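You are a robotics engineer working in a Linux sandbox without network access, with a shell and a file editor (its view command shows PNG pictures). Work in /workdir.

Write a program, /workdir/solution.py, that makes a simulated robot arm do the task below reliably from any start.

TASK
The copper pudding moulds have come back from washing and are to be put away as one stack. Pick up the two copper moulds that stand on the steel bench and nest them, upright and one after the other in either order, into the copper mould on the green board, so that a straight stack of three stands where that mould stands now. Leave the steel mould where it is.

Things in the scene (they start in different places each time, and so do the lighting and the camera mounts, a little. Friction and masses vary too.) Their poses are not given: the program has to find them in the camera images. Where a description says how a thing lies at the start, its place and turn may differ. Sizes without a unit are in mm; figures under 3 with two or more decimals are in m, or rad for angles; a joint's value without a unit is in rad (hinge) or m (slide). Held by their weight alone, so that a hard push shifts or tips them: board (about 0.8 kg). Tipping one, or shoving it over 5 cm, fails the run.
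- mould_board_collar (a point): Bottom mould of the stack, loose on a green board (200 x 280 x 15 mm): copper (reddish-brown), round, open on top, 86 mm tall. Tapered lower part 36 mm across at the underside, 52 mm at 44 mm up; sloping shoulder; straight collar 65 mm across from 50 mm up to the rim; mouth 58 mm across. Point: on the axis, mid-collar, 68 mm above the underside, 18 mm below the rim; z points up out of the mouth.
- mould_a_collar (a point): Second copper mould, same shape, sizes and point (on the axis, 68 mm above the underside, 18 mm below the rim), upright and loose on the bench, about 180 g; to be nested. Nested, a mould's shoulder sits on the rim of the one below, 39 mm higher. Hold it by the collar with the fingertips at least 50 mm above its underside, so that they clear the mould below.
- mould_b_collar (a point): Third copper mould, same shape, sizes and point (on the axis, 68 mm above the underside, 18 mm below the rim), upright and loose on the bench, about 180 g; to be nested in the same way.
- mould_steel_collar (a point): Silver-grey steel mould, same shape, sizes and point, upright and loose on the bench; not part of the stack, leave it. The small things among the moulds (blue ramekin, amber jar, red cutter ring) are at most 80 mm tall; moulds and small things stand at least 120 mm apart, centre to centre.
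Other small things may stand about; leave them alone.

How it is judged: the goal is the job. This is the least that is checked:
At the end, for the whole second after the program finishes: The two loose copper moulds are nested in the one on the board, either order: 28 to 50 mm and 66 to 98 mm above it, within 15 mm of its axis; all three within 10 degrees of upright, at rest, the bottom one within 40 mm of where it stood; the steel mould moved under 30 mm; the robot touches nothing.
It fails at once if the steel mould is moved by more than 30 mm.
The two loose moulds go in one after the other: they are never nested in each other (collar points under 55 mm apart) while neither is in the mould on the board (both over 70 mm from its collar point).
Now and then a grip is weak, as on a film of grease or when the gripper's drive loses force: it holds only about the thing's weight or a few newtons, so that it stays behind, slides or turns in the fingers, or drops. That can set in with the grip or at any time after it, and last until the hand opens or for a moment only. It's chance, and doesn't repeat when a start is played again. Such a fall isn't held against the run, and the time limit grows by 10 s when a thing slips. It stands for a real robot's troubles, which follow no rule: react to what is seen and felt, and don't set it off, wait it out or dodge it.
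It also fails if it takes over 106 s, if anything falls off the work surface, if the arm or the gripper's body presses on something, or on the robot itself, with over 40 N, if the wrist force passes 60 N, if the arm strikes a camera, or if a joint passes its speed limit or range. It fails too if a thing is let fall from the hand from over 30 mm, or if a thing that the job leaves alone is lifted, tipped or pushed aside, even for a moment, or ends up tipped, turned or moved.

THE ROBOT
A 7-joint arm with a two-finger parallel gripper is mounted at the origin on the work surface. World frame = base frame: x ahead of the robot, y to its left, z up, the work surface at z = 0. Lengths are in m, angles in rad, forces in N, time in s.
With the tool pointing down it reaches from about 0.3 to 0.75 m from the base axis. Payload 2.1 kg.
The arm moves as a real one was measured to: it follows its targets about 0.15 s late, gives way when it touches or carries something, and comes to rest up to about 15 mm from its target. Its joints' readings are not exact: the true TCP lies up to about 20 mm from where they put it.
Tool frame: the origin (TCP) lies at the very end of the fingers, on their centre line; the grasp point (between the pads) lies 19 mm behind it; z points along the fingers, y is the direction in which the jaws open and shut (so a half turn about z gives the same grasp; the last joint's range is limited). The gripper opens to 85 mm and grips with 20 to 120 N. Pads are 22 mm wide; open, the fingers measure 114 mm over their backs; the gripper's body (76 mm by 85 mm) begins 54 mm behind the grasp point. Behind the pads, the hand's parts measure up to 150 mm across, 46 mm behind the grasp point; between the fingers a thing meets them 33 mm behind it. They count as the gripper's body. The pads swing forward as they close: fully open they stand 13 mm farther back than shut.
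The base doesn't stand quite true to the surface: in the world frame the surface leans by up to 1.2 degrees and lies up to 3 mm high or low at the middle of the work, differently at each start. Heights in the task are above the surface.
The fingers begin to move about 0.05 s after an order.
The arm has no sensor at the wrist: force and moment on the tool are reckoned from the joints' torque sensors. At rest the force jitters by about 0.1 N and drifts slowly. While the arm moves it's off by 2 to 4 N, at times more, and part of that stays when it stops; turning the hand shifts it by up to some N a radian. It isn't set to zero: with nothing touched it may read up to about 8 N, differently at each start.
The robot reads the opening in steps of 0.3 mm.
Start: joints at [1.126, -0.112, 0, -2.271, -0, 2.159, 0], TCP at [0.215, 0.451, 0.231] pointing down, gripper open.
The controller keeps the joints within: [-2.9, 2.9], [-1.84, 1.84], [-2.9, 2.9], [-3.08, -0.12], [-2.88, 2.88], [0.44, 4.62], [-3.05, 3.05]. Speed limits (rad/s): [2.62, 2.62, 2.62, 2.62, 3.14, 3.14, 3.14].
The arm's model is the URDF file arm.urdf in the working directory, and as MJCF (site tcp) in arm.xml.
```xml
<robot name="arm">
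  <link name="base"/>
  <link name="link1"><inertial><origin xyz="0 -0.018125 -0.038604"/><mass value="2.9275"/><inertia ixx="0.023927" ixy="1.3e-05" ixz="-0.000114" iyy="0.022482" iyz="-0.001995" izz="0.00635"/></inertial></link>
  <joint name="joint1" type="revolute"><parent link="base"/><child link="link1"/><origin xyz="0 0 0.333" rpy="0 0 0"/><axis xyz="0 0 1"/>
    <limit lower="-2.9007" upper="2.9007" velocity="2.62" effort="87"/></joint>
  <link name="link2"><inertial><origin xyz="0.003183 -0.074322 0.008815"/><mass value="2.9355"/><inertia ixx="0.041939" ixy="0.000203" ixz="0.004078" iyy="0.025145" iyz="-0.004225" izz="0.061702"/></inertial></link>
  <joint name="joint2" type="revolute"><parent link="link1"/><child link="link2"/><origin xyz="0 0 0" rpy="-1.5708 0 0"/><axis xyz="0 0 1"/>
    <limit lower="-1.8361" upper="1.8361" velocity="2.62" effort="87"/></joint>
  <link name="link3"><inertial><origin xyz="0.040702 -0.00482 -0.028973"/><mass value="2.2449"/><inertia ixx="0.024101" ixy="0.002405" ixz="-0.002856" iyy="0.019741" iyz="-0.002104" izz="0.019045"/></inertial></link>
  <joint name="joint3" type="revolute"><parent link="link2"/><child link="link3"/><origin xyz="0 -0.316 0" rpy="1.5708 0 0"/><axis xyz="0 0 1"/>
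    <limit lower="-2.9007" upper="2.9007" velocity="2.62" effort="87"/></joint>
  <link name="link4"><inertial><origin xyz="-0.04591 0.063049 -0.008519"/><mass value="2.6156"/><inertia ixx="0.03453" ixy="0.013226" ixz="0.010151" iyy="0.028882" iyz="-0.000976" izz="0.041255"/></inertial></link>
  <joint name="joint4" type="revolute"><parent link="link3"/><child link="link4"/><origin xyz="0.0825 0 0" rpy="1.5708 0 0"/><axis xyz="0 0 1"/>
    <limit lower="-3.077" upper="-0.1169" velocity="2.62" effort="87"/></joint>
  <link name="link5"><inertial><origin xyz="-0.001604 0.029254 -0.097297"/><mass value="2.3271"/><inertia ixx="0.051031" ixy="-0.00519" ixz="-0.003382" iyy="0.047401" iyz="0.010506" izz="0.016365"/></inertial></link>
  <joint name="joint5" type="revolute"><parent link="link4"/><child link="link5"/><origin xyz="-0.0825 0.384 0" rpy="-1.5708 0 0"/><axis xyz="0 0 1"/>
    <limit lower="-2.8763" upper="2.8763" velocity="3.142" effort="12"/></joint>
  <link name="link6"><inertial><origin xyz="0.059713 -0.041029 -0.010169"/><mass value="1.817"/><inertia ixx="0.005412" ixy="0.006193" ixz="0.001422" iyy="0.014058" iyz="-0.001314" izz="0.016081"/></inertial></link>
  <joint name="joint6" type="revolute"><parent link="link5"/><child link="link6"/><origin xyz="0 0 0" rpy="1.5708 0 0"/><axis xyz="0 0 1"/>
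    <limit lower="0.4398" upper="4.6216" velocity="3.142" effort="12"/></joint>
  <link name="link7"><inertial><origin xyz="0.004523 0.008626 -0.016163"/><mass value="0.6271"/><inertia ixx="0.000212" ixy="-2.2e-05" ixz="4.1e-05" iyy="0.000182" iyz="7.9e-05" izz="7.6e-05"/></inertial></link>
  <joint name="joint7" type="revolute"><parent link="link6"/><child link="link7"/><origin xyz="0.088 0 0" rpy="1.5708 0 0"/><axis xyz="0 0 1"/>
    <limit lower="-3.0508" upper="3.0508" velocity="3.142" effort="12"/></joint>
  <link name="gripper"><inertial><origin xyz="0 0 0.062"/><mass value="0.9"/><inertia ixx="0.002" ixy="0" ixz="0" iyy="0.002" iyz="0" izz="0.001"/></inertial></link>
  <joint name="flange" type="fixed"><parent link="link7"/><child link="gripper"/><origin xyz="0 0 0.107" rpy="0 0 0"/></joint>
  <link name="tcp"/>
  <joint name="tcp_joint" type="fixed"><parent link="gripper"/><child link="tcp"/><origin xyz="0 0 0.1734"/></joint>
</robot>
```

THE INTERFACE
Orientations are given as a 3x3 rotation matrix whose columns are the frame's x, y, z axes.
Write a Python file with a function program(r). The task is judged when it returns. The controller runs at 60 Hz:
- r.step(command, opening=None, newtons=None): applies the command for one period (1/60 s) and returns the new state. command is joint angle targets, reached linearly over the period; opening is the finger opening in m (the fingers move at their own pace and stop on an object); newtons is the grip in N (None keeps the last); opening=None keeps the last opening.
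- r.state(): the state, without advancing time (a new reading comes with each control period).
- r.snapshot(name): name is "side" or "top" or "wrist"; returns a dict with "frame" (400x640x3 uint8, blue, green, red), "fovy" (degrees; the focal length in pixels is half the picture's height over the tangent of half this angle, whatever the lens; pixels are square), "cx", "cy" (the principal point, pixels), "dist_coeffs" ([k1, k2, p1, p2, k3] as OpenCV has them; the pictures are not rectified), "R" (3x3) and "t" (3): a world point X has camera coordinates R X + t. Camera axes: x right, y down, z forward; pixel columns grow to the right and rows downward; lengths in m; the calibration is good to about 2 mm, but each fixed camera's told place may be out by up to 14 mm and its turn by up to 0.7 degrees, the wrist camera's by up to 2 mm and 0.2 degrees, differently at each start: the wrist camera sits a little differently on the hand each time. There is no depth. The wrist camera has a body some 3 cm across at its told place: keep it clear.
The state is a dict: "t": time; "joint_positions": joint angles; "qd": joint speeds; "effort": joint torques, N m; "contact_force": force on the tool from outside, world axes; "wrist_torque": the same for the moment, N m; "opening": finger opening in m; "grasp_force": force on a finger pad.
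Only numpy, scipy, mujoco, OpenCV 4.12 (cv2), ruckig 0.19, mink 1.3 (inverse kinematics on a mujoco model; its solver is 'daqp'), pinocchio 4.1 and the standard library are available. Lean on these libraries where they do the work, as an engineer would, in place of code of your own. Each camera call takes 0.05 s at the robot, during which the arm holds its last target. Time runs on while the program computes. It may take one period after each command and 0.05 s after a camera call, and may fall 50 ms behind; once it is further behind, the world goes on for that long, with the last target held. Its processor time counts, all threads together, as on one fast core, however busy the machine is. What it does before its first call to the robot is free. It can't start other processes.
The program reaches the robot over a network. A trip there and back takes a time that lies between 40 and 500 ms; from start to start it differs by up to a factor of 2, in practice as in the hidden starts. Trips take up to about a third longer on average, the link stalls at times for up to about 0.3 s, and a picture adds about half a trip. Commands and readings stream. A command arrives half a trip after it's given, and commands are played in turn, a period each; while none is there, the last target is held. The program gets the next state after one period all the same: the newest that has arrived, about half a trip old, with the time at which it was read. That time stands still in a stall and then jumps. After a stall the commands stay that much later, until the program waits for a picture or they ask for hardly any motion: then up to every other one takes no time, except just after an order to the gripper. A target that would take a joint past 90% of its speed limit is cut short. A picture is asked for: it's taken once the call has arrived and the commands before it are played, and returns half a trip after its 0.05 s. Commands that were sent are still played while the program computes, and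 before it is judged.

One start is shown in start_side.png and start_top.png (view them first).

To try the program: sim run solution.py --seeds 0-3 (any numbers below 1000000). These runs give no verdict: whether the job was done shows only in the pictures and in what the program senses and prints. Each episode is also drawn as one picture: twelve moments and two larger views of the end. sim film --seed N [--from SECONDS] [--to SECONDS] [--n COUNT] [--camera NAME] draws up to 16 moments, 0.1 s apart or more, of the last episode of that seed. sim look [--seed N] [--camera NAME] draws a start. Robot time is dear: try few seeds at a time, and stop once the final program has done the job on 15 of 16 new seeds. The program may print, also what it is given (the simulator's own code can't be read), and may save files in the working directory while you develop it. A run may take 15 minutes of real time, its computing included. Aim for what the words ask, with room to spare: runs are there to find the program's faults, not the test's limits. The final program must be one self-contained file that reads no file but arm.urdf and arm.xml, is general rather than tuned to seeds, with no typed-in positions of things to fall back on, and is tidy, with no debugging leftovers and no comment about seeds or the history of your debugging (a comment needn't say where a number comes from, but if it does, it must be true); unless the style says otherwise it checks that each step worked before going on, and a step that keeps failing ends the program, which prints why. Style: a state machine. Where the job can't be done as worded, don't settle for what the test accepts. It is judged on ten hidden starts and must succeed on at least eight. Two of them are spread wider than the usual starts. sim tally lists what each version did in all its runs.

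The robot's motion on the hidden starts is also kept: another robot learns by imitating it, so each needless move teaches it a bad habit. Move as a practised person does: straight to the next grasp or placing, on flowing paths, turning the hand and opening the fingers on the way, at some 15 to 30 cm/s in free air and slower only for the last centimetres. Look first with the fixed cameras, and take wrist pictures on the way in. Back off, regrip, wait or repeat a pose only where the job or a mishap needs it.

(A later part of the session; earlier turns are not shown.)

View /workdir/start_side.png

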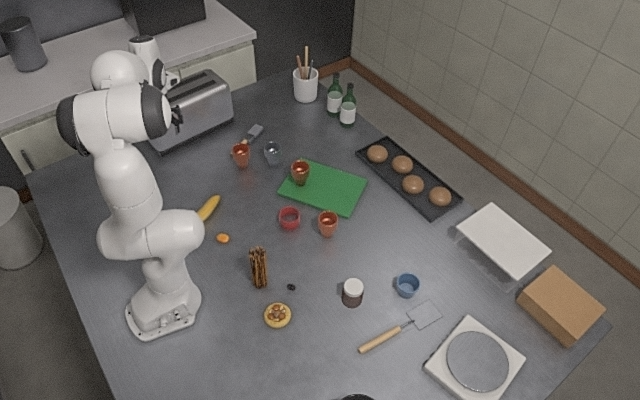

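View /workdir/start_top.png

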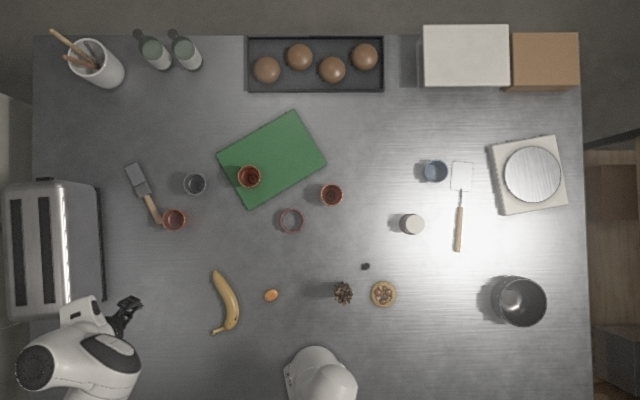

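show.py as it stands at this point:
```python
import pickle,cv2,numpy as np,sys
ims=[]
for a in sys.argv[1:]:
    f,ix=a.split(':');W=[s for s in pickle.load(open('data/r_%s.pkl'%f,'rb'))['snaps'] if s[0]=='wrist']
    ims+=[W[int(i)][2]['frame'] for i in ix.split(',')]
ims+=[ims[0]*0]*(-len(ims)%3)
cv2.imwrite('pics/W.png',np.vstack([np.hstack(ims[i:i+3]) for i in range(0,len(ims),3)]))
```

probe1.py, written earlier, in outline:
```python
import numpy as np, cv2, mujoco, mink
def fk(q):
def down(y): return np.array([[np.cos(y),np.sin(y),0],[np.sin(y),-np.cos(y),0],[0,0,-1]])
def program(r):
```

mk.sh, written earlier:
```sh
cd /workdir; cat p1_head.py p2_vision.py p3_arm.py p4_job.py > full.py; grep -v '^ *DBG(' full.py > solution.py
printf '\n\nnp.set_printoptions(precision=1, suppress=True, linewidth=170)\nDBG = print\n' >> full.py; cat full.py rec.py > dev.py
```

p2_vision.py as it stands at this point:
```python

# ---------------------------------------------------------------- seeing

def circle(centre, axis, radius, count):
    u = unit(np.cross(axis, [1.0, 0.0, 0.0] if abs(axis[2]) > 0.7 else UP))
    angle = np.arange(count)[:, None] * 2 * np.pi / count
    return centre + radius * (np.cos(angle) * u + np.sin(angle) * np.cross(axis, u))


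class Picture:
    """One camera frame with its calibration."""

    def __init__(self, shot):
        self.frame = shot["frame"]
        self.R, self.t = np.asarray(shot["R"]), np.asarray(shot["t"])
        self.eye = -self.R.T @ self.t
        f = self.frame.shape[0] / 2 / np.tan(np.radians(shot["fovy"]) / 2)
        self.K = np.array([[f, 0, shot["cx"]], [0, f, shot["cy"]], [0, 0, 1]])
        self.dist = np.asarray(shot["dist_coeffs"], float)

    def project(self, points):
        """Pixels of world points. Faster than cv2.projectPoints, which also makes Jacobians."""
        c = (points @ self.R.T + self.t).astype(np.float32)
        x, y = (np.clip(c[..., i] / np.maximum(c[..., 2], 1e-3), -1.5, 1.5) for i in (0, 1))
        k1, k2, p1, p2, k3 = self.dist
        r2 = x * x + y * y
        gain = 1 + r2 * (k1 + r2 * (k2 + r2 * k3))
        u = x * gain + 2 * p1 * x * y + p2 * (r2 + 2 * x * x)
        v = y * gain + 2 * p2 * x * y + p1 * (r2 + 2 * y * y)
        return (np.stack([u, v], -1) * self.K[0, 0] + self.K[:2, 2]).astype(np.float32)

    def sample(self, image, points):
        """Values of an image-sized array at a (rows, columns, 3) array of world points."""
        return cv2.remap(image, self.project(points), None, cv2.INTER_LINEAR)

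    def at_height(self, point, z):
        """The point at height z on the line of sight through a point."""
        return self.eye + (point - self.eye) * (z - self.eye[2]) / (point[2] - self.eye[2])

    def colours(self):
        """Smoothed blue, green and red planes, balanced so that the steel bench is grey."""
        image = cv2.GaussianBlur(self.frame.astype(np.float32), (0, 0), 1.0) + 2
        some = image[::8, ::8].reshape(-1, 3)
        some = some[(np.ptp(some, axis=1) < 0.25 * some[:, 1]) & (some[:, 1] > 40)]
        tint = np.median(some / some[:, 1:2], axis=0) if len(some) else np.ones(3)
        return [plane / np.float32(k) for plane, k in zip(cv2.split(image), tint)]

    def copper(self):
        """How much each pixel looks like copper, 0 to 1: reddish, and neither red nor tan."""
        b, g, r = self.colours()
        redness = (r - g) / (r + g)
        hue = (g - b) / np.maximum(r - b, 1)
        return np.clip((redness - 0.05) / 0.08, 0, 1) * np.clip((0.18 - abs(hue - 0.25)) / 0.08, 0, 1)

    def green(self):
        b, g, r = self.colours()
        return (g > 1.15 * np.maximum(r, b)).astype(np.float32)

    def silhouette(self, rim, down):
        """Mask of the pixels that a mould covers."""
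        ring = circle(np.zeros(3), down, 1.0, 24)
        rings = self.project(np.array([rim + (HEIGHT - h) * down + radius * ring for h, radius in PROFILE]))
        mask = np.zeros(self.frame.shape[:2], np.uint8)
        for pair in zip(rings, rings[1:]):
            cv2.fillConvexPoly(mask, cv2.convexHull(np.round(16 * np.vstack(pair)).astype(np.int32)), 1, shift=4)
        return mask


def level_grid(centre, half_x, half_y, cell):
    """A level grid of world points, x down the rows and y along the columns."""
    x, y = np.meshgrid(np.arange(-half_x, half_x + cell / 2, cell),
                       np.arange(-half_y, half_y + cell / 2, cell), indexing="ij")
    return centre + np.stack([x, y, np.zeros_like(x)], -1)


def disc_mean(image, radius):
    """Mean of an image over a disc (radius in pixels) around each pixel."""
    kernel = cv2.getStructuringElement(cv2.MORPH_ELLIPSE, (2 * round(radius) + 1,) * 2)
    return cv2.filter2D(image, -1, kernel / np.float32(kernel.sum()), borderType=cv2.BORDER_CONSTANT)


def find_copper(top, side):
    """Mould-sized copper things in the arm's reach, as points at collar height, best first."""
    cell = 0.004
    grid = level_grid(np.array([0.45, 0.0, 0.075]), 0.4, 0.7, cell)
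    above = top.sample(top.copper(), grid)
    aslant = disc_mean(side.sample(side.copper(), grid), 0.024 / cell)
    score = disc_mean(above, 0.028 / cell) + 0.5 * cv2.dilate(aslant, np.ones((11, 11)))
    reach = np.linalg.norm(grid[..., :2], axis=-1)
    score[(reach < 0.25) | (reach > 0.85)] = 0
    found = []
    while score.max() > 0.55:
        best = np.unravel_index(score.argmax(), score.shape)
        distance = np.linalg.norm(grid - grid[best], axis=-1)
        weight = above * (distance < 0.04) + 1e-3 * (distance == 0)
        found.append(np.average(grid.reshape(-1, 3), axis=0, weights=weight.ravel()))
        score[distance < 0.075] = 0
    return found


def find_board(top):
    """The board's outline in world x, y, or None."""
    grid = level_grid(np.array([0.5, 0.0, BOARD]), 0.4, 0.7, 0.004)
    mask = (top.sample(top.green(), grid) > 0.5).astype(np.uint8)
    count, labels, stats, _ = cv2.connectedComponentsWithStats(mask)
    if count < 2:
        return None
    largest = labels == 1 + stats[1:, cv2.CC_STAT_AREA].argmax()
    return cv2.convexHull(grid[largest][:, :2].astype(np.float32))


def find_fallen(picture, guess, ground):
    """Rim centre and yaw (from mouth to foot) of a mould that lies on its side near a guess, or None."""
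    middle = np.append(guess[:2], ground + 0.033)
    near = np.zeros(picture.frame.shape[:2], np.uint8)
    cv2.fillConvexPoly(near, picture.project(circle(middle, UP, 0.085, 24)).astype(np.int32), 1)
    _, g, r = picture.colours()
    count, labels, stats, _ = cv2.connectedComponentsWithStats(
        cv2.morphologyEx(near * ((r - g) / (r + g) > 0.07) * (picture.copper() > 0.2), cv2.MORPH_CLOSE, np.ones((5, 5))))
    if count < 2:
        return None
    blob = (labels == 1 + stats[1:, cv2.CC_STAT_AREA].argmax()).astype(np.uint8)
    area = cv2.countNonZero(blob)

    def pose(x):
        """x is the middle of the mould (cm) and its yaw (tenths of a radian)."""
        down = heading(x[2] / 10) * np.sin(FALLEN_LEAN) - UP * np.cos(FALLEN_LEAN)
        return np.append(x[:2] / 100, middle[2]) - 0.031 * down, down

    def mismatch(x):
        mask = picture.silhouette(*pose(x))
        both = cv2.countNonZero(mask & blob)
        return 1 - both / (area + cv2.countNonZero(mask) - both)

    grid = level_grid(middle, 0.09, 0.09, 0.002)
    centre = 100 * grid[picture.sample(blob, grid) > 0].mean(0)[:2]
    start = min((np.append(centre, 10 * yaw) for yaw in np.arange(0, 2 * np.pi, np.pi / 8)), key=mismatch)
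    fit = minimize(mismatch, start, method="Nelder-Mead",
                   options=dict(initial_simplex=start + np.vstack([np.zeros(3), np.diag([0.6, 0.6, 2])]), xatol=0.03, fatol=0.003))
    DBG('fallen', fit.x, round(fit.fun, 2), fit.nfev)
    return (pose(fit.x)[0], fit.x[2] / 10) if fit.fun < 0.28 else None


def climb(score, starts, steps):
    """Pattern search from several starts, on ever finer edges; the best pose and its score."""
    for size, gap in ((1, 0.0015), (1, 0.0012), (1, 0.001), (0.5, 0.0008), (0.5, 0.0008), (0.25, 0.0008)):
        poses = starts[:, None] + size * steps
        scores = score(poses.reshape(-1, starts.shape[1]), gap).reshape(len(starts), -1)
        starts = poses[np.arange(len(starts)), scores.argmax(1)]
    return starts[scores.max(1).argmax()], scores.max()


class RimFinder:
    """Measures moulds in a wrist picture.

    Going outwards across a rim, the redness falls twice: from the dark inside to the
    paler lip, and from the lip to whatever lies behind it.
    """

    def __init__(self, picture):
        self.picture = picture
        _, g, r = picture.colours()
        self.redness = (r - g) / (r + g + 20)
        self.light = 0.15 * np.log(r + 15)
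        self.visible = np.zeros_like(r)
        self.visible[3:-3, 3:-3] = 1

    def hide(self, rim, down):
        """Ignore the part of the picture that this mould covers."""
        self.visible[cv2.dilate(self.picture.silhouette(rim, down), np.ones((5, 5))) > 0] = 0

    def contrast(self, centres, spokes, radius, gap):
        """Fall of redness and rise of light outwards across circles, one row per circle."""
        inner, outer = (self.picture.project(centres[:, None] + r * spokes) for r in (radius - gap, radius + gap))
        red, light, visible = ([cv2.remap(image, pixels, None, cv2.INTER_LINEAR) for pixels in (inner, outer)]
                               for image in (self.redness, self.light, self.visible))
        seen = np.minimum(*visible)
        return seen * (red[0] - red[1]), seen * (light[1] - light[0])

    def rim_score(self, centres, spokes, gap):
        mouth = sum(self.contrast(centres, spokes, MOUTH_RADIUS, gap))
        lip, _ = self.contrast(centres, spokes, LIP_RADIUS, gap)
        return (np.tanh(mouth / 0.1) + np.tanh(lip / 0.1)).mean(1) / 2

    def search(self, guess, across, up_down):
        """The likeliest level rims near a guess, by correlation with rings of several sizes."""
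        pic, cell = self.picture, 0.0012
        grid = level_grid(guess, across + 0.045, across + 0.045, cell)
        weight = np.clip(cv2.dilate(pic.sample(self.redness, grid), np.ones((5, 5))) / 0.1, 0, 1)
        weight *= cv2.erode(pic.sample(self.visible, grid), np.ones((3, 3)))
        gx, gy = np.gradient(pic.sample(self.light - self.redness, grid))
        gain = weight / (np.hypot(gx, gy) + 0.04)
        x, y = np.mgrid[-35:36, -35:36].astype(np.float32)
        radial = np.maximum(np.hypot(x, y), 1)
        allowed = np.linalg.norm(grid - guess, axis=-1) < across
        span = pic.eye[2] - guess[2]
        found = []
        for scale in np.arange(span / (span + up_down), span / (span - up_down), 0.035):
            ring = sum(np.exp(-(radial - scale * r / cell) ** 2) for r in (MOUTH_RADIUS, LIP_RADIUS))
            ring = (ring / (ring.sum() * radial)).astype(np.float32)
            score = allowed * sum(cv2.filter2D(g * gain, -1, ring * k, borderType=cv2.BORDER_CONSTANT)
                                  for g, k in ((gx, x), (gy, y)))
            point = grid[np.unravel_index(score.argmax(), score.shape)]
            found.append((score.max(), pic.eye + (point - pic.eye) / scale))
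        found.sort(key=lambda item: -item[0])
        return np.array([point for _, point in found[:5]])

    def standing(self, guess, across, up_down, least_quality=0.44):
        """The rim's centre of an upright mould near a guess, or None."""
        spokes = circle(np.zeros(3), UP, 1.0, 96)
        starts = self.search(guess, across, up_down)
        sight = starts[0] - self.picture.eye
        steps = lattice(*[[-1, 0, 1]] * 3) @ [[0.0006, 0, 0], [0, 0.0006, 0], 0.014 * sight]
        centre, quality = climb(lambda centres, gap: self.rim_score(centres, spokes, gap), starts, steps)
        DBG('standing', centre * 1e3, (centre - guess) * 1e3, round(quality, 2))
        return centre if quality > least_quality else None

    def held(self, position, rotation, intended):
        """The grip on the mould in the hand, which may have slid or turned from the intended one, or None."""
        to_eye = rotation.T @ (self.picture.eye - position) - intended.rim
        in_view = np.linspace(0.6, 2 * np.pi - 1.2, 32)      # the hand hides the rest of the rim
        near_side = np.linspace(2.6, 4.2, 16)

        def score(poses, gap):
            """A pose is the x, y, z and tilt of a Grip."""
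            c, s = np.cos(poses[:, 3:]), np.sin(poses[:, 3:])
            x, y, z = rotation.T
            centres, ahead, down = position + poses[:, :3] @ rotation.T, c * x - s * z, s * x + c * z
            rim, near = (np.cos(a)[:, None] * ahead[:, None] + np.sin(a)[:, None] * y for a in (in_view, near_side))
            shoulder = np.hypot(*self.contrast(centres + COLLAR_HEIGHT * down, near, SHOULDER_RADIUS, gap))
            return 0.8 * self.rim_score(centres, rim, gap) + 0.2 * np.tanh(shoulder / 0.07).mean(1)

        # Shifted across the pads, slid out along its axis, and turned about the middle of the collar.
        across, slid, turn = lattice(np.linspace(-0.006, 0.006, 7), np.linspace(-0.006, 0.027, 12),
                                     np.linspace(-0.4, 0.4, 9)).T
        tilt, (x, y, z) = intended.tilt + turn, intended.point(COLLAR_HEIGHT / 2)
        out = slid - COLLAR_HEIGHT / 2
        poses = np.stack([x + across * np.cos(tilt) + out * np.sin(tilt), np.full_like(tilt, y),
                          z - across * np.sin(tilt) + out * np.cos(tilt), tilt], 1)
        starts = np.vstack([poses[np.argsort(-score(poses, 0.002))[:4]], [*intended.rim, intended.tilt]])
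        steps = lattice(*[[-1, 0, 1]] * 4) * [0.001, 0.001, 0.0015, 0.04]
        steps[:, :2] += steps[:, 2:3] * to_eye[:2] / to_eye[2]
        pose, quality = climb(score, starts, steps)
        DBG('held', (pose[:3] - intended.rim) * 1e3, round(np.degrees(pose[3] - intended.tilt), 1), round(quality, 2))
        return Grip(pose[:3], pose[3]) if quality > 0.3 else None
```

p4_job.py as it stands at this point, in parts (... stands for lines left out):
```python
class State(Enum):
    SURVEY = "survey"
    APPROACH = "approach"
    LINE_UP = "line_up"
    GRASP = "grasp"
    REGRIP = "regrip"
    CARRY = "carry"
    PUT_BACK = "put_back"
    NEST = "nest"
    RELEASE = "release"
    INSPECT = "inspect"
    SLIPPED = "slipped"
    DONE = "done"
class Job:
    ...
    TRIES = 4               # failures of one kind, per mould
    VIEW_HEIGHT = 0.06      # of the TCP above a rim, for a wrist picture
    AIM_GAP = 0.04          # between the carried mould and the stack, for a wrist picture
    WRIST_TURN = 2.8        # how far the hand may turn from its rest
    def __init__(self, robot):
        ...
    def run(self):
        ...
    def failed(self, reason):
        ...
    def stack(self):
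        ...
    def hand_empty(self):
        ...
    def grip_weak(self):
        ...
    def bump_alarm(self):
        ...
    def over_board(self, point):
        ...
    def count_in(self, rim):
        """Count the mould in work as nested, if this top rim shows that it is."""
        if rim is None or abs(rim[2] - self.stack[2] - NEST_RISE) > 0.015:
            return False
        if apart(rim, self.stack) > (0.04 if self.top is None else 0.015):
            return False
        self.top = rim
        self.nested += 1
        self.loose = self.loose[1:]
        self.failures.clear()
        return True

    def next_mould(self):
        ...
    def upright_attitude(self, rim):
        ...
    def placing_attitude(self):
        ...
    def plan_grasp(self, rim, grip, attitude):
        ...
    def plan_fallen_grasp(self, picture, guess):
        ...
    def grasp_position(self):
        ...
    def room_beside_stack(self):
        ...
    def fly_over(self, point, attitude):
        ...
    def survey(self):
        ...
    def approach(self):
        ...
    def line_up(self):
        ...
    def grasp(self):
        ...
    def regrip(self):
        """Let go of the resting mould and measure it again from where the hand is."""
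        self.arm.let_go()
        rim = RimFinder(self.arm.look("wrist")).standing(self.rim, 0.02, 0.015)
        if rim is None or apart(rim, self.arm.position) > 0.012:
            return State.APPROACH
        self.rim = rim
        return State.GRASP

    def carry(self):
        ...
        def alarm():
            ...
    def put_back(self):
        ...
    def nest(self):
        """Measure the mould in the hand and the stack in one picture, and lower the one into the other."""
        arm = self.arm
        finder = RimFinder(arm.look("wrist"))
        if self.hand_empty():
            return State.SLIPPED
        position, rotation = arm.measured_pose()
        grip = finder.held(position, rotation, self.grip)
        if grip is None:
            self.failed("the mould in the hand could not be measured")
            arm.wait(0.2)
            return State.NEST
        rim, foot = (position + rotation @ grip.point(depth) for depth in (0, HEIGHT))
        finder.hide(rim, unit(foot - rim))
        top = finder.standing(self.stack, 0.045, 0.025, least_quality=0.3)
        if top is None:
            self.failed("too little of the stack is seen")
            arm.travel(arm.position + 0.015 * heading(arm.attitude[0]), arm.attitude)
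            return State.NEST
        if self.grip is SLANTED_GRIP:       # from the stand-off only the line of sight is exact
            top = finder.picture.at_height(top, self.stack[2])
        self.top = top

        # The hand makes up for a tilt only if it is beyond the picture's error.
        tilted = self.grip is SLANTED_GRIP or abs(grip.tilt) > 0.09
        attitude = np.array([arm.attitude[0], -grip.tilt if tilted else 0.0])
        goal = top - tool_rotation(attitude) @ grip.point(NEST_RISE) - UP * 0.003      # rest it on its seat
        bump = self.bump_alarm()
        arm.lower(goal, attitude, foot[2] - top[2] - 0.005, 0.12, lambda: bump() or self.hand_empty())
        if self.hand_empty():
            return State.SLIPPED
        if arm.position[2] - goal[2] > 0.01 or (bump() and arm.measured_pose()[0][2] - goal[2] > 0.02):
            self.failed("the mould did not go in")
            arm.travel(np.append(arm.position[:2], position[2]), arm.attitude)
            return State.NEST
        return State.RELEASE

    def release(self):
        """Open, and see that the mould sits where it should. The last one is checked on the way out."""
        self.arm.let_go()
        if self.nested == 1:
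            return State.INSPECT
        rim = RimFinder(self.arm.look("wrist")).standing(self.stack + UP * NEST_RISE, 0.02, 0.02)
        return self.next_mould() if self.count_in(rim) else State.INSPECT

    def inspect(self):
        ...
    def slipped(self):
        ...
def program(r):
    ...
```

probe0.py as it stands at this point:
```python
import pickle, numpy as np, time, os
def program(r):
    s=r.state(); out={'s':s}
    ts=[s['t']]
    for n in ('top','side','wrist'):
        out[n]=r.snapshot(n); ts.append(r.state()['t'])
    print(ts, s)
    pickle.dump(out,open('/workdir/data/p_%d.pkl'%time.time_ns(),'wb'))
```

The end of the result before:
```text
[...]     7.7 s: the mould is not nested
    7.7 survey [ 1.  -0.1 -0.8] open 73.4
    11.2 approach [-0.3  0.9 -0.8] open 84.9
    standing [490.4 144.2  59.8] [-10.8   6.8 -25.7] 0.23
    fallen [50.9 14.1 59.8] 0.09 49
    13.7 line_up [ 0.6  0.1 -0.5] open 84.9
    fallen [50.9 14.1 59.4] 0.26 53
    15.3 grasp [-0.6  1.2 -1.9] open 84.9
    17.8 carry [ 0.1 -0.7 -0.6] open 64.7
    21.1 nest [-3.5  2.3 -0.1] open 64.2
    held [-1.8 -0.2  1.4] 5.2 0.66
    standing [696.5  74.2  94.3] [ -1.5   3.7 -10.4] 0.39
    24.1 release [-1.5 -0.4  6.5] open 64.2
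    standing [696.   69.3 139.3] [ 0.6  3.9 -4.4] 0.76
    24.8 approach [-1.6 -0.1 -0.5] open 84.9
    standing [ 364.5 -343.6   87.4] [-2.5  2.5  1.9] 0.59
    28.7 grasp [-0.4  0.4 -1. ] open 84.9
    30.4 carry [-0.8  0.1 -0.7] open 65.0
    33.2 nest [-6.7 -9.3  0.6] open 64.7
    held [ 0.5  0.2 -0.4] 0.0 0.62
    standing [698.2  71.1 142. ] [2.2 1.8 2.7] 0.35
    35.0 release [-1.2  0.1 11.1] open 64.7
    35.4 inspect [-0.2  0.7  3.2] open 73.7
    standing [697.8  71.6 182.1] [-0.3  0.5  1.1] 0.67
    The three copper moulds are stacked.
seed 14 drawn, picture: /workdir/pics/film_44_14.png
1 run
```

```bash
cd /workdir; python show.py 16724566:0,2,3 16783728:0,3,5 16940850:4,8,9
```

View /workdir/pics/W.png

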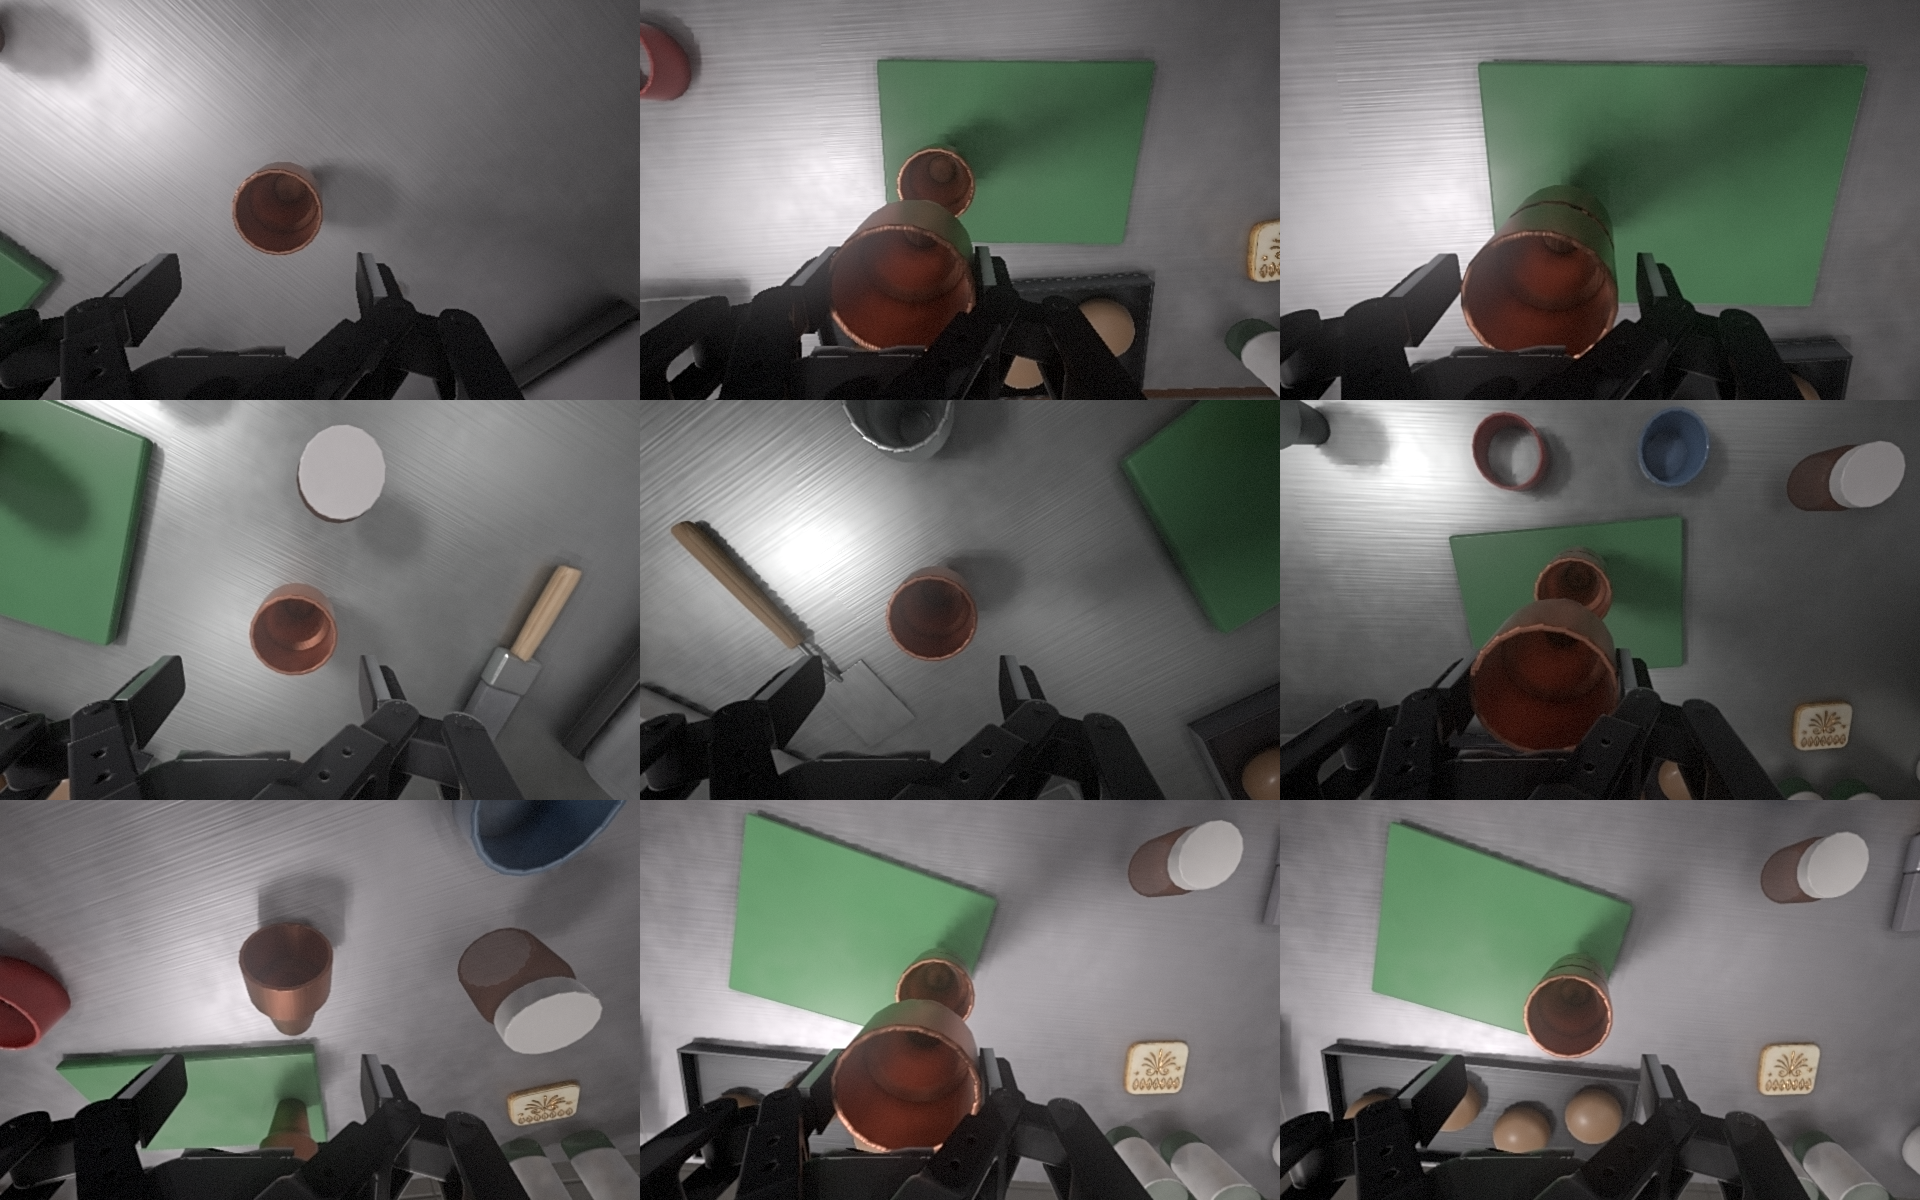

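```bash
cd /workdir; cat > t5.py <<'E'
import pickle,glob
import full
from full import *
from probe1 import fk
full.DBG=lambda *a:None
rows=[]
for f in sorted(glob.glob('old/r_1[5-9]*')+glob.glob('data/r_*')):
    for n,k,c,s in pickle.load(open(f,'rb'))['snaps']:
        if n!='wrist': continue
        P,R=fk(s['joint_positions'])
        if R[2,2]>-.99 or s['opening']<.05: continue
        F=RimFinder(Picture(c));kind='open'
        if s['opening']<.07:
            g=F.held(P,R,STRAIGHT_GRIP)
            if g is None: continue
            F.hide(P+R@g.rim,R@unit(g.point(1)-g.rim));g=P-UP*.093;kind='held'
        elif P[2]<.125 and s['opening']>.08: g=P+UP*.033;kind='close'
        else: g=P-UP*.06
        x=F.standing(g,.045,.025,-1);sp=circle(np.zeros(3),UP,1.,96)
        m=sum(F.contrast(x[None],sp,MOUTH_RADIUS,.0012))[0];l=F.contrast(x[None],sp,LIP_RADIUS,.0012)[0][0]
        rows.append((kind,round(float(F.rim_score(x[None],sp,.0008)[0]),2),round(np.mean((m>.02)&(l>.02)),2),round(np.mean((m>.01)&(l>.01)),2),f[-12:-4]))
for k in ('open','close','held'):
    print(k,' '.join('%.2f/%.2f/%.2f'%r[1:4] for r in sorted(r for r in rows if r[0]==k)))
E
python t5.py; mkdir -p looks; time (for s in $(seq 200 259); do p=$(sim look --seed $s --camera top | awk '{print $2}'); mv $p looks/top_$s.png; done)
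```

```text
open 0.02/0.00/0.00 0.20/0.27/0.52 0.20/0.28/0.55 0.20/0.46/0.59 0.23/0.30/0.47 0.24/0.27/0.41 0.24/0.53/0.78 0.24/0.56/0.82 0.24/0.59/0.79 0.24/0.61/0.80 0.24/0.62/0.76 0.25/0.57/0.83 0.25/0.60/0.84 0.26/0.53/0.66 0.26/0.62/0.73 0.32/0.39/0.62 0.32/0.45/0.54 0.33/0.42/0.52 0.33/0.44/0.56 0.33/0.45/0.60 0.39/0.61/0.73 0.41/0.47/0.51 0.41/0.47/0.56 0.41/0.49/0.55 0.52/1.00/1.00 0.53/0.98/1.00 0.54/0.99/1.00 0.55/1.00/1.00 0.55/1.00/1.00 0.55/1.00/1.00 0.56/1.00/1.00 0.58/1.00/1.00 0.58/1.00/1.00 0.59/1.00/1.00 0.60/0.91/0.97 0.61/1.00/1.00 0.62/0.95/0.97 0.63/0.86/0.90 0.64/0.89/0.96 0.64/0.92/0.95 0.64/0.99/1.00 0.64/1.00/1.00 0.64/1.00/1.00 0.65/0.98/0.99 0.65/1.00/1.00 0.66/0.96/0.99 0.66/1.00/1.00 0.66/1.00/1.00 0.66/1.00/1.00 0.66/1.00/1.00 0.66/1.00/1.00 0.66/1.00/1.00 0.67/0.97/1.00 0.67/0.98/1.00 0.67/0.99/1.00 0.67/0.99/1.00 0.67/0.99/1.00 0.67/1.00/1.00 0.67/1.00/1.00 0.67/1.00/1.00 0.68/0.99/1.00 0.68/0.99/1.00 0.68/0.99/1.00 0.68/1.00/1.00 0.68/1.00/1.00 0.69/1.00/1.00 0.69/1.00/1.00 0.69/1.00/1.00 0.69/1.00/1.00 0.70/0.93/0.95 0.71/0.91/0.95 0.71/1.00/1.00 0.71/1.00/1.00 0.71/1.00/1.00 0.73/0.97/1.00 0.73/1.00/1.00 0.74/1.00/1.00 0.74/1.00/1.00 0.75/1.00/1.00 0.76/1.00/1.00 0.76/1.00/1.00 0.77/0.98/1.00 0.77/1.00/1.00 0.78/1.00/1.00 0.80/1.00/1.00 0.82/1.00/1.00 0.83/1.00/1.00
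close 0.46/0.65/0.74 0.58/0.73/0.74 0.60/0.93/0.98 0.64/0.81/0.90 0.66/0.93/0.99 0.67/0.82/0.84 0.70/0.95/0.99 0.71/0.88/0.88 0.73/0.91/0.91 0.74/0.89/0.91 0.75/0.97/0.97 0.77/0.95/0.99 0.79/0.99/1.00 0.80/0.92/0.95 0.86/1.00/1.00
held 0.34/0.52/0.53 0.40/0.58/0.59 0.40/0.61/0.61 0.42/0.57/0.57 0.42/0.57/0.59 0.44/0.64/0.64 0.45/0.56/0.56 0.45/0.57/0.57 0.45/0.58/0.59 0.46/0.59/0.59 0.46/0.60/0.60 0.46/0.62/0.62 0.46/0.64/0.64 0.47/0.62/0.62 0.48/0.60/0.60 0.49/0.61/0.61 0.49/0.65/0.65 0.49/0.69/0.69 0.50/0.61/0.61 0.50/0.62/0.64 0.50/0.64/0.64 0.52/0.66/0.66 0.52/0.66/0.66 0.53/0.67/0.67 0.53/0.67/0.67 0.54/0.67/0.67 0.55/0.68/0.68 0.55/0.70/0.70 0.56/0.71/0.71 0.58/0.72/0.72 0.58/0.74/0.74 0.59/0.72/0.72

real	2m42.392s
user	0m1.818s
sys	0m0.476s
```

```bash
cd /workdir; python - <<'E'
def rep(a,b):
    global s
    assert s.count(a)==1,a
    s=s.replace(a,b)
s=open('p2_vision.py').read()
rep('''least_quality=0.44):
        """The rim's centre of an upright mould near a guess, or None."""''','''least_seen=0.75):
        """The rim's centre of an upright mould near a guess, or None if too small a share of it shows both edges."""''')
rep('''    def rim_score(self, centres, spokes, gap):
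        mouth = sum(self.contrast(centres, spokes, MOUTH_RADIUS, gap))
        lip, _ = self.contrast(centres, spokes, LIP_RADIUS, gap)
        return (np.tanh(mouth / 0.1) + np.tanh(lip / 0.1)).mean(1) / 2
''','''    def rim_edges(self, centres, spokes, gap):
        """Strength of the rim's inner and outer edge, by edge, circle and spoke."""
        return np.array([sum(self.contrast(centres, spokes, MOUTH_RADIUS, gap)),
                         self.contrast(centres, spokes, LIP_RADIUS, gap)[0]])

    def rim_score(self, centres, spokes, gap):
        return np.tanh(self.rim_edges(centres, spokes, gap) / 0.1).mean((0, 2))
''')
rep('''centre, quality = climb(lambda centres, gap: self.rim_score(centres, spokes, gap), starts, steps)
''','''centre, _ = climb(lambda centres, gap: self.rim_score(centres, spokes, gap), starts, steps)
        seen = np.mean(self.rim_edges(centre[None], spokes, 0.0012).min(0) > 0.02)
''')
rep("(centre - guess) * 1e3, round(quality, 2))","(centre - guess) * 1e3, round(seen, 2))")
rep("centre if quality > least_quality","centre if seen > least_seen")
rep("if quality > 0.3 else","if quality > 0.25 else")
open('p2_vision.py','w').write(s)
s=open('p4_job.py').read()
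rep("least_quality=0.3","least_seen=0.4")
rep("standing(self.rim, 0.02, 0.015)","standing(self.rim, 0.02, 0.015, least_seen=0.55)")
rep("standing(self.stack + UP * NEST_RISE, 0.02, 0.02)","standing(self.stack + UP * NEST_RISE, 0.02, 0.02, least_seen=0.55)")
rep('''        if rim is None or abs(rim[2] - self.stack[2] - NEST_RISE) > 0.015:
            return False
        if apart(rim, self.stack) > (0.04 if self.top is None else 0.015):
            return False
''','''        if rim is None or abs(rim[2] - self.stack[2] - NEST_RISE) > 0.015:
            return False
''')
open('p4_job.py','w').write(s)
E
sh mk.sh; cat > t6.py <<'E'
import pickle,glob
from full import *
o=pickle.load(open(sorted(glob.glob('data/p_*'))[2],'rb'))
def peaks(score,grid,n=5):
    score=score.copy();out=[]
    for _ in range(n):
        b=np.unravel_index(score.argmax(),score.shape);out.append((score[b],grid[b]));score[np.linalg.norm(grid-grid[b],axis=-1)<.075]=0
    return out
grid=level_grid(np.array([0.45,0,0.075]),.4,.7,.004);reach=np.linalg.norm(grid[...,:2],axis=-1);R=[];P=[]
for f in sorted(glob.glob('looks/top*')):
    T=Picture(dict(o['top'],frame=cv2.imread(f)));sc=disc_mean(T.sample(T.copper(),grid),7);sc[(reach<.25)|(reach>.85)]=0
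    p=peaks(sc,grid);B=find_board(T);ins=sorted(cv2.pointPolygonTest(B,tuple(x[:2]),True) for _,x in p[:3]);P+=[x for _,x in p[:3]]
    R.append((round(float(p[2][0]),2),round(float(p[3][0]),2),f[-7:-4],round(ins[2],3),round(ins[1],3),(p[3][1][:2]*100).round().tolist()))
print(*sorted(R)[:8],sep='\n');print();print(*sorted(R,key=lambda r:-r[1])[:8],sep='\n');print(min(r[3] for r in R),max(r[4] for r in R));P=np.array(P)*1e3;print(P.min(0),P.max(0),np.linalg.norm(P[:,:2],axis=1).max())
w=[r[2] for r in sorted(R)[:3]+sorted(R,key=lambda r:-r[1])[:3]];ims=[cv2.imread('looks/top_%s.png'%k) for k in w]
cv2.imwrite('pics/W.png',np.vstack([np.hstack(ims[:3]),np.hstack(ims[3:])]))
E
python t6.py
```

View /workdir/pics/W.png

```text
(0.03, 0.02, '219', -0.108, -0.244, [59.0, -7.0])
(0.1, 0.03, '245', 0.026, -0.053, [23.0, -10.0])
(0.15, 0.01, '222', 0.094, -0.108, [22.0, 12.0])
(0.18, 0.0, '217', 0.054, -0.107, [23.0, -10.0])
(0.25, 0.1, '224', 0.04, -0.104, [22.0, -12.0])
(0.33, 0.08, '227', 0.098, -0.137, [23.0, -10.0])
(0.37, 0.03, '220', 0.076, -0.183, [22.0, -12.0])
(0.39, 0.06, '221', 0.08, -0.075, [21.0, -21.0])

(0.95, 0.22, '247', 0.076, -0.058, [22.0, -12.0])
(0.81, 0.13, '258', 0.042, -0.059, [22.0, -12.0])
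(0.8, 0.11, '246', 0.089, -0.188, [82.0, -4.0])
(0.25, 0.1, '224', 0.04, -0.104, [22.0, -12.0])
(0.86, 0.1, '233', 0.085, -0.142, [21.0, -14.0])
(0.85, 0.1, '235', 0.034, -0.175, [83.0, 14.0])
(0.71, 0.09, '231', 0.082, -0.167, [21.0, -13.0])
(0.33, 0.08, '227', 0.098, -0.137, [23.0, -10.0])
-0.108 -0.053
[ 222. -488.   75.] [698. 444.  75.] 718.2673596927549
```

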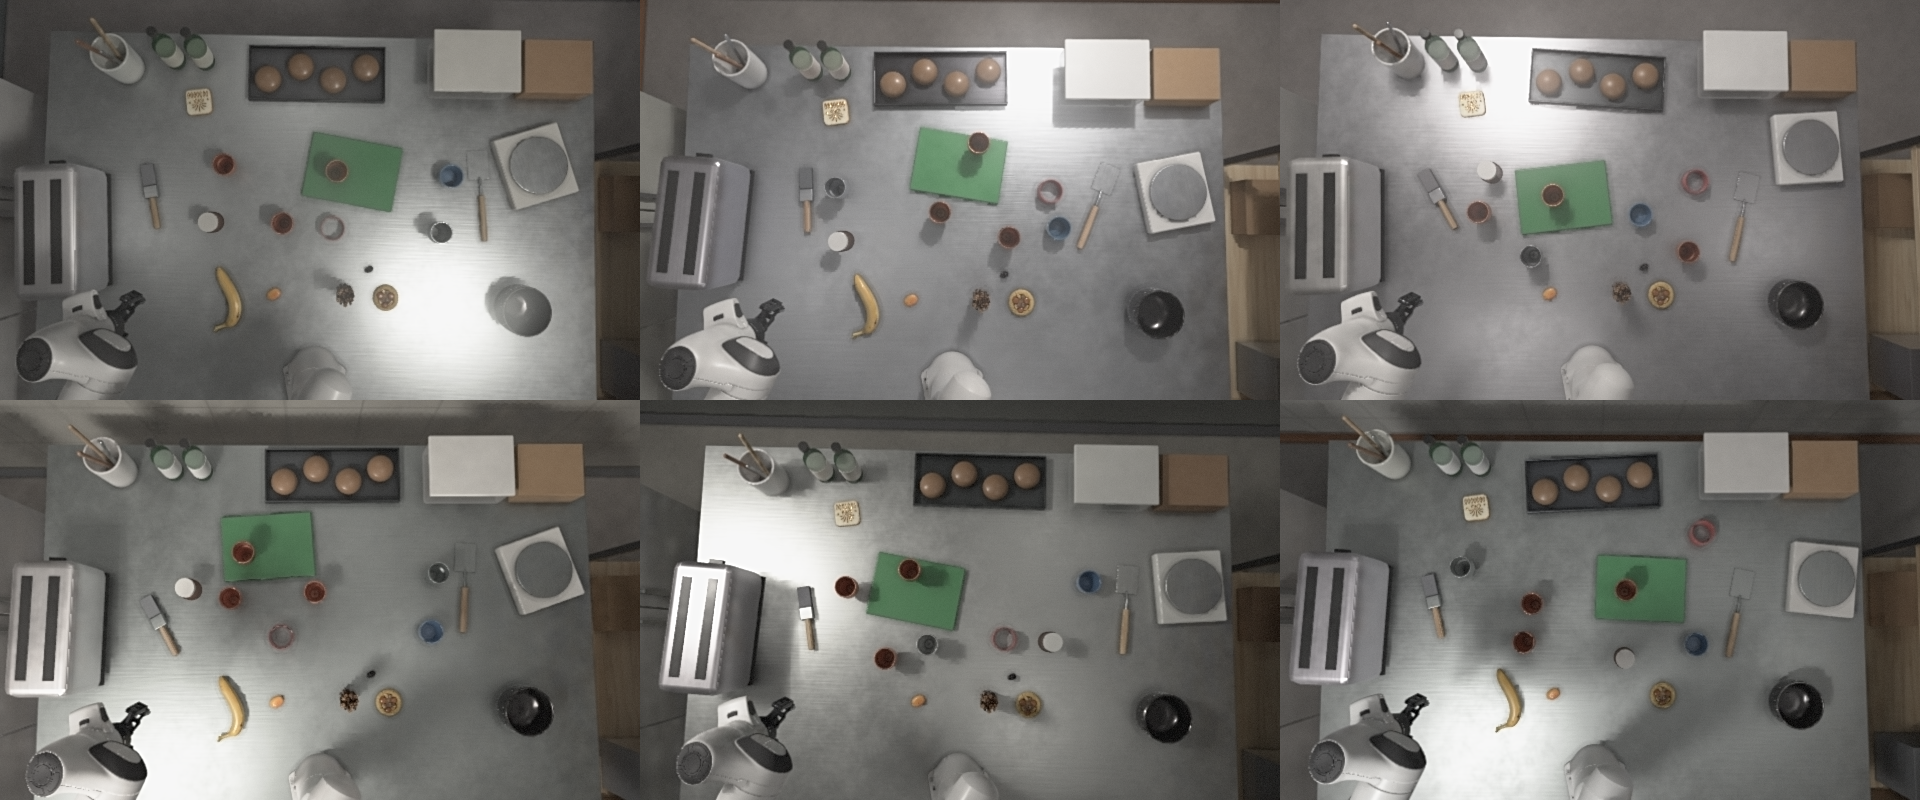

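```bash
cd /workdir; sed -i 's/print(ts, s)/pass/' probe0.py; mkdir -p p_old; mv data/p_* p_old/; sim run probe0.py --seeds 219,245,222,217,224,227,220,221 | tail -1; cat > t7.py <<'E'
import pickle,glob
from full import *
np.set_printoptions(precision=2)
grid=level_grid(np.array([0.45,0,0.075]),.4,.7,.004);reach=np.linalg.norm(grid[...,:2],axis=-1);rows=[]
for f in sorted(glob.glob('data/p_*')):
    o=pickle.load(open(f,'rb'));T,S=Picture(o['top']),Picture(o['side'])
    b,g,r=T.colours();sc=disc_mean(T.sample(np.clip((r-g)/(r+g),0,.1),grid),7);sc[(reach<.25)|(reach>.8)]=0
    ss=cv2.dilate(disc_mean(S.sample(S.copper(),grid),6),np.ones((11,11)));ts=disc_mean(T.sample(T.copper(),grid),7);row=[];print(f)
    for _ in range(6):
        k=np.unravel_index(sc.argmax(),sc.shape);d=np.linalg.norm(grid-grid[k],axis=-1);sc[d<.075]=0
        B,G,R=[np.median(T.sample(c,grid)[d<.024]) for c in (b,g,r)]
        print('  ',grid[k][:2],'rgb %d %d %d red %.2f hue %.2f top %.2f side %.2f'%(R,G,B,(R-G)/(R+G),(G-B)/(R-B),ts[k],ss[k]))
        for P in (T,S):
            x,y=P.project(grid[k]).astype(int);row.append(cv2.resize(P.frame[y-20:y+20,x-20:x+20],(120,120),interpolation=cv2.INTER_CUBIC))
    rows.append(np.hstack(row))
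cv2.imwrite('pics/W.png',np.vstack(rows))
E
python t7.py
```

View /workdir/pics/W.png

```text
8 run
data/p_1799217269542873941.pkl
   [ 0.42 -0.17] rgb 80 64 60 red 0.11 hue 0.21 top 0.65 side 1.00
   [ 0.23 -0.2 ] rgb 121 97 77 red 0.11 hue 0.46 top 0.01 side 0.00
   [0.49 0.04] rgb 77 64 58 red 0.09 hue 0.33 top 0.54 side 1.00
   [0.23 0.24] rgb 171 148 108 red 0.07 hue 0.63 top 0.00 side 0.00
   [ 0.24 -0.09] rgb 88 77 68 red 0.07 hue 0.45 top 0.03 side 0.12
   [ 0.71 -0.08] rgb 94 83 78 red 0.06 hue 0.33 top 0.10 side 0.99
data/p_1799217270311200686.pkl
   [ 0.36 -0.28] rgb 72 55 51 red 0.14 hue 0.19 top 0.90 side 1.00
   [ 0.23 -0.2 ] rgb 106 86 69 red 0.10 hue 0.48 top 0.00 side 0.00
   [0.47 0.32] rgb 91 77 74 red 0.08 hue 0.21 top 0.38 side 1.00
   [0.52 0.11] rgb 82 71 65 red 0.07 hue 0.38 top 0.15 side 0.93
   [ 0.57 -0.32] rgb 106 90 90 red 0.08 hue -0.01 top -0.00 side 0.00
   [0.23 0.12] rgb 145 128 109 red 0.06 hue 0.51 top 0.01 side 0.00
data/p_1799217270540427315.pkl
   [0.54 0.39] rgb 60 35 28 red 0.27 hue 0.22 top 0.99 side 1.00
   [0.54 0.17] rgb 57 34 27 red 0.25 hue 0.25 top 0.81 side 0.96
   [ 0.23 -0.18] rgb 110 89 66 red 0.10 hue 0.52 top 0.00 side 0.02
   [ 0.25 -0.06] rgb 66 53 44 red 0.11 hue 0.40 top 0.01 side 0.05
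   [0.39 0.35] rgb 88 71 70 red 0.11 hue 0.02 top -0.00 side 0.05
   [0.25 0.27] rgb 143 123 83 red 0.08 hue 0.66 top -0.00 side 0.00
data/p_1799217270670059406.pkl
   [0.6  0.28] rgb 68 47 42 red 0.18 hue 0.19 top 0.98 side 1.00
   [0.43 0.11] rgb 71 55 51 red 0.13 hue 0.20 top 0.82 side 1.00
   [ 0.23 -0.19] rgb 127 111 98 red 0.07 hue 0.43 top 0.02 side 0.00
   [0.24 0.25] rgb 138 117 83 red 0.08 hue 0.61 top 0.00 side 0.00
   [0.17 0.24] rgb 121 102 75 red 0.09 hue 0.59 top -0.00 side 0.00
   [0.23 0.12] rgb 123 106 87 red 0.08 hue 0.52 top 0.02 side 0.00
data/p_1799217275597031002.pkl
   [ 0.56 -0.26] rgb 75 56 50 red 0.14 hue 0.22 top 0.91 side 0.35
   [0.52 0.32] rgb 82 65 62 red 0.12 hue 0.17 top 0.74 side 1.00
   [ 0.23 -0.2 ] rgb 122 97 75 red 0.12 hue 0.45 top 0.06 side 0.04
   [0.63 0.07] rgb 88 76 70 red 0.07 hue 0.33 top 0.23 side 0.94
   [ 0.24 -0.08] rgb 94 80 70 red 0.08 hue 0.42 top 0.14 side 0.32
   [0.24 0.25] rgb 176 149 110 red 0.08 hue 0.60 top 0.00 side 0.00
data/p_1799217275830838994.pkl
   [0.65 0.2 ] rgb 67 52 49 red 0.13 hue 0.19 top 0.82 side 1.00
   [0.51 0.22] rgb 66 52 48 red 0.12 hue 0.19 top 0.79 side 1.00
   [ 0.21 -0.21] rgb 107 84 67 red 0.12 hue 0.43 top 0.04 side 0.03
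   [ 0.66 -0.05] rgb 68 57 52 red 0.09 hue 0.32 top 0.29 side 0.84
   [0.22 0.24] rgb 145 124 90 red 0.08 hue 0.61 top 0.00 side 0.00
   [ 0.23 -0.1 ] rgb 81 69 62 red 0.08 hue 0.38 top 0.11 side 0.40
data/p_1799217276327371410.pkl
   [0.65 0.28] rgb 70 46 41 red 0.20 hue 0.17 top 0.98 side 1.00
   [ 0.51 -0.04] rgb 72 55 47 red 0.13 hue 0.34 top 0.68 side 0.75
   [ 0.22 -0.19] rgb 103 83 68 red 0.11 hue 0.44 top 0.05 side 0.02
   [0.41 0.2 ] rgb 95 82 78 red 0.08 hue 0.21 top 0.37 side 1.00
   [ 0.59 -0.36] rgb 89 70 71 red 0.11 hue -0.01 top -0.00 side 0.00
   [0.23 0.13] rgb 116 101 88 red 0.07 hue 0.48 top 0.05 side 0.00
data/p_1799217276614315511.pkl
   [0.42 0.27] rgb 64 43 38 red 0.19 hue 0.19 top 0.99 side 1.00
   [ 0.61 -0.07] rgb 75 57 50 red 0.14 hue 0.29 top 0.68 side 0.97
   [ 0.24 -0.2 ] rgb 103 85 68 red 0.10 hue 0.47 top 0.01 side 0.01
   [ 0.41 -0.44] rgb 103 87 85 red 0.08 hue 0.14 top 0.36 side 1.00
   [0.26 0.26] rgb 138 117 83 red 0.08 hue 0.62 top 0.00 side 0.00
   [ 0.24 -0.08] rgb 72 62 54 red 0.07 hue 0.43 top 0.02 side 0.07
```

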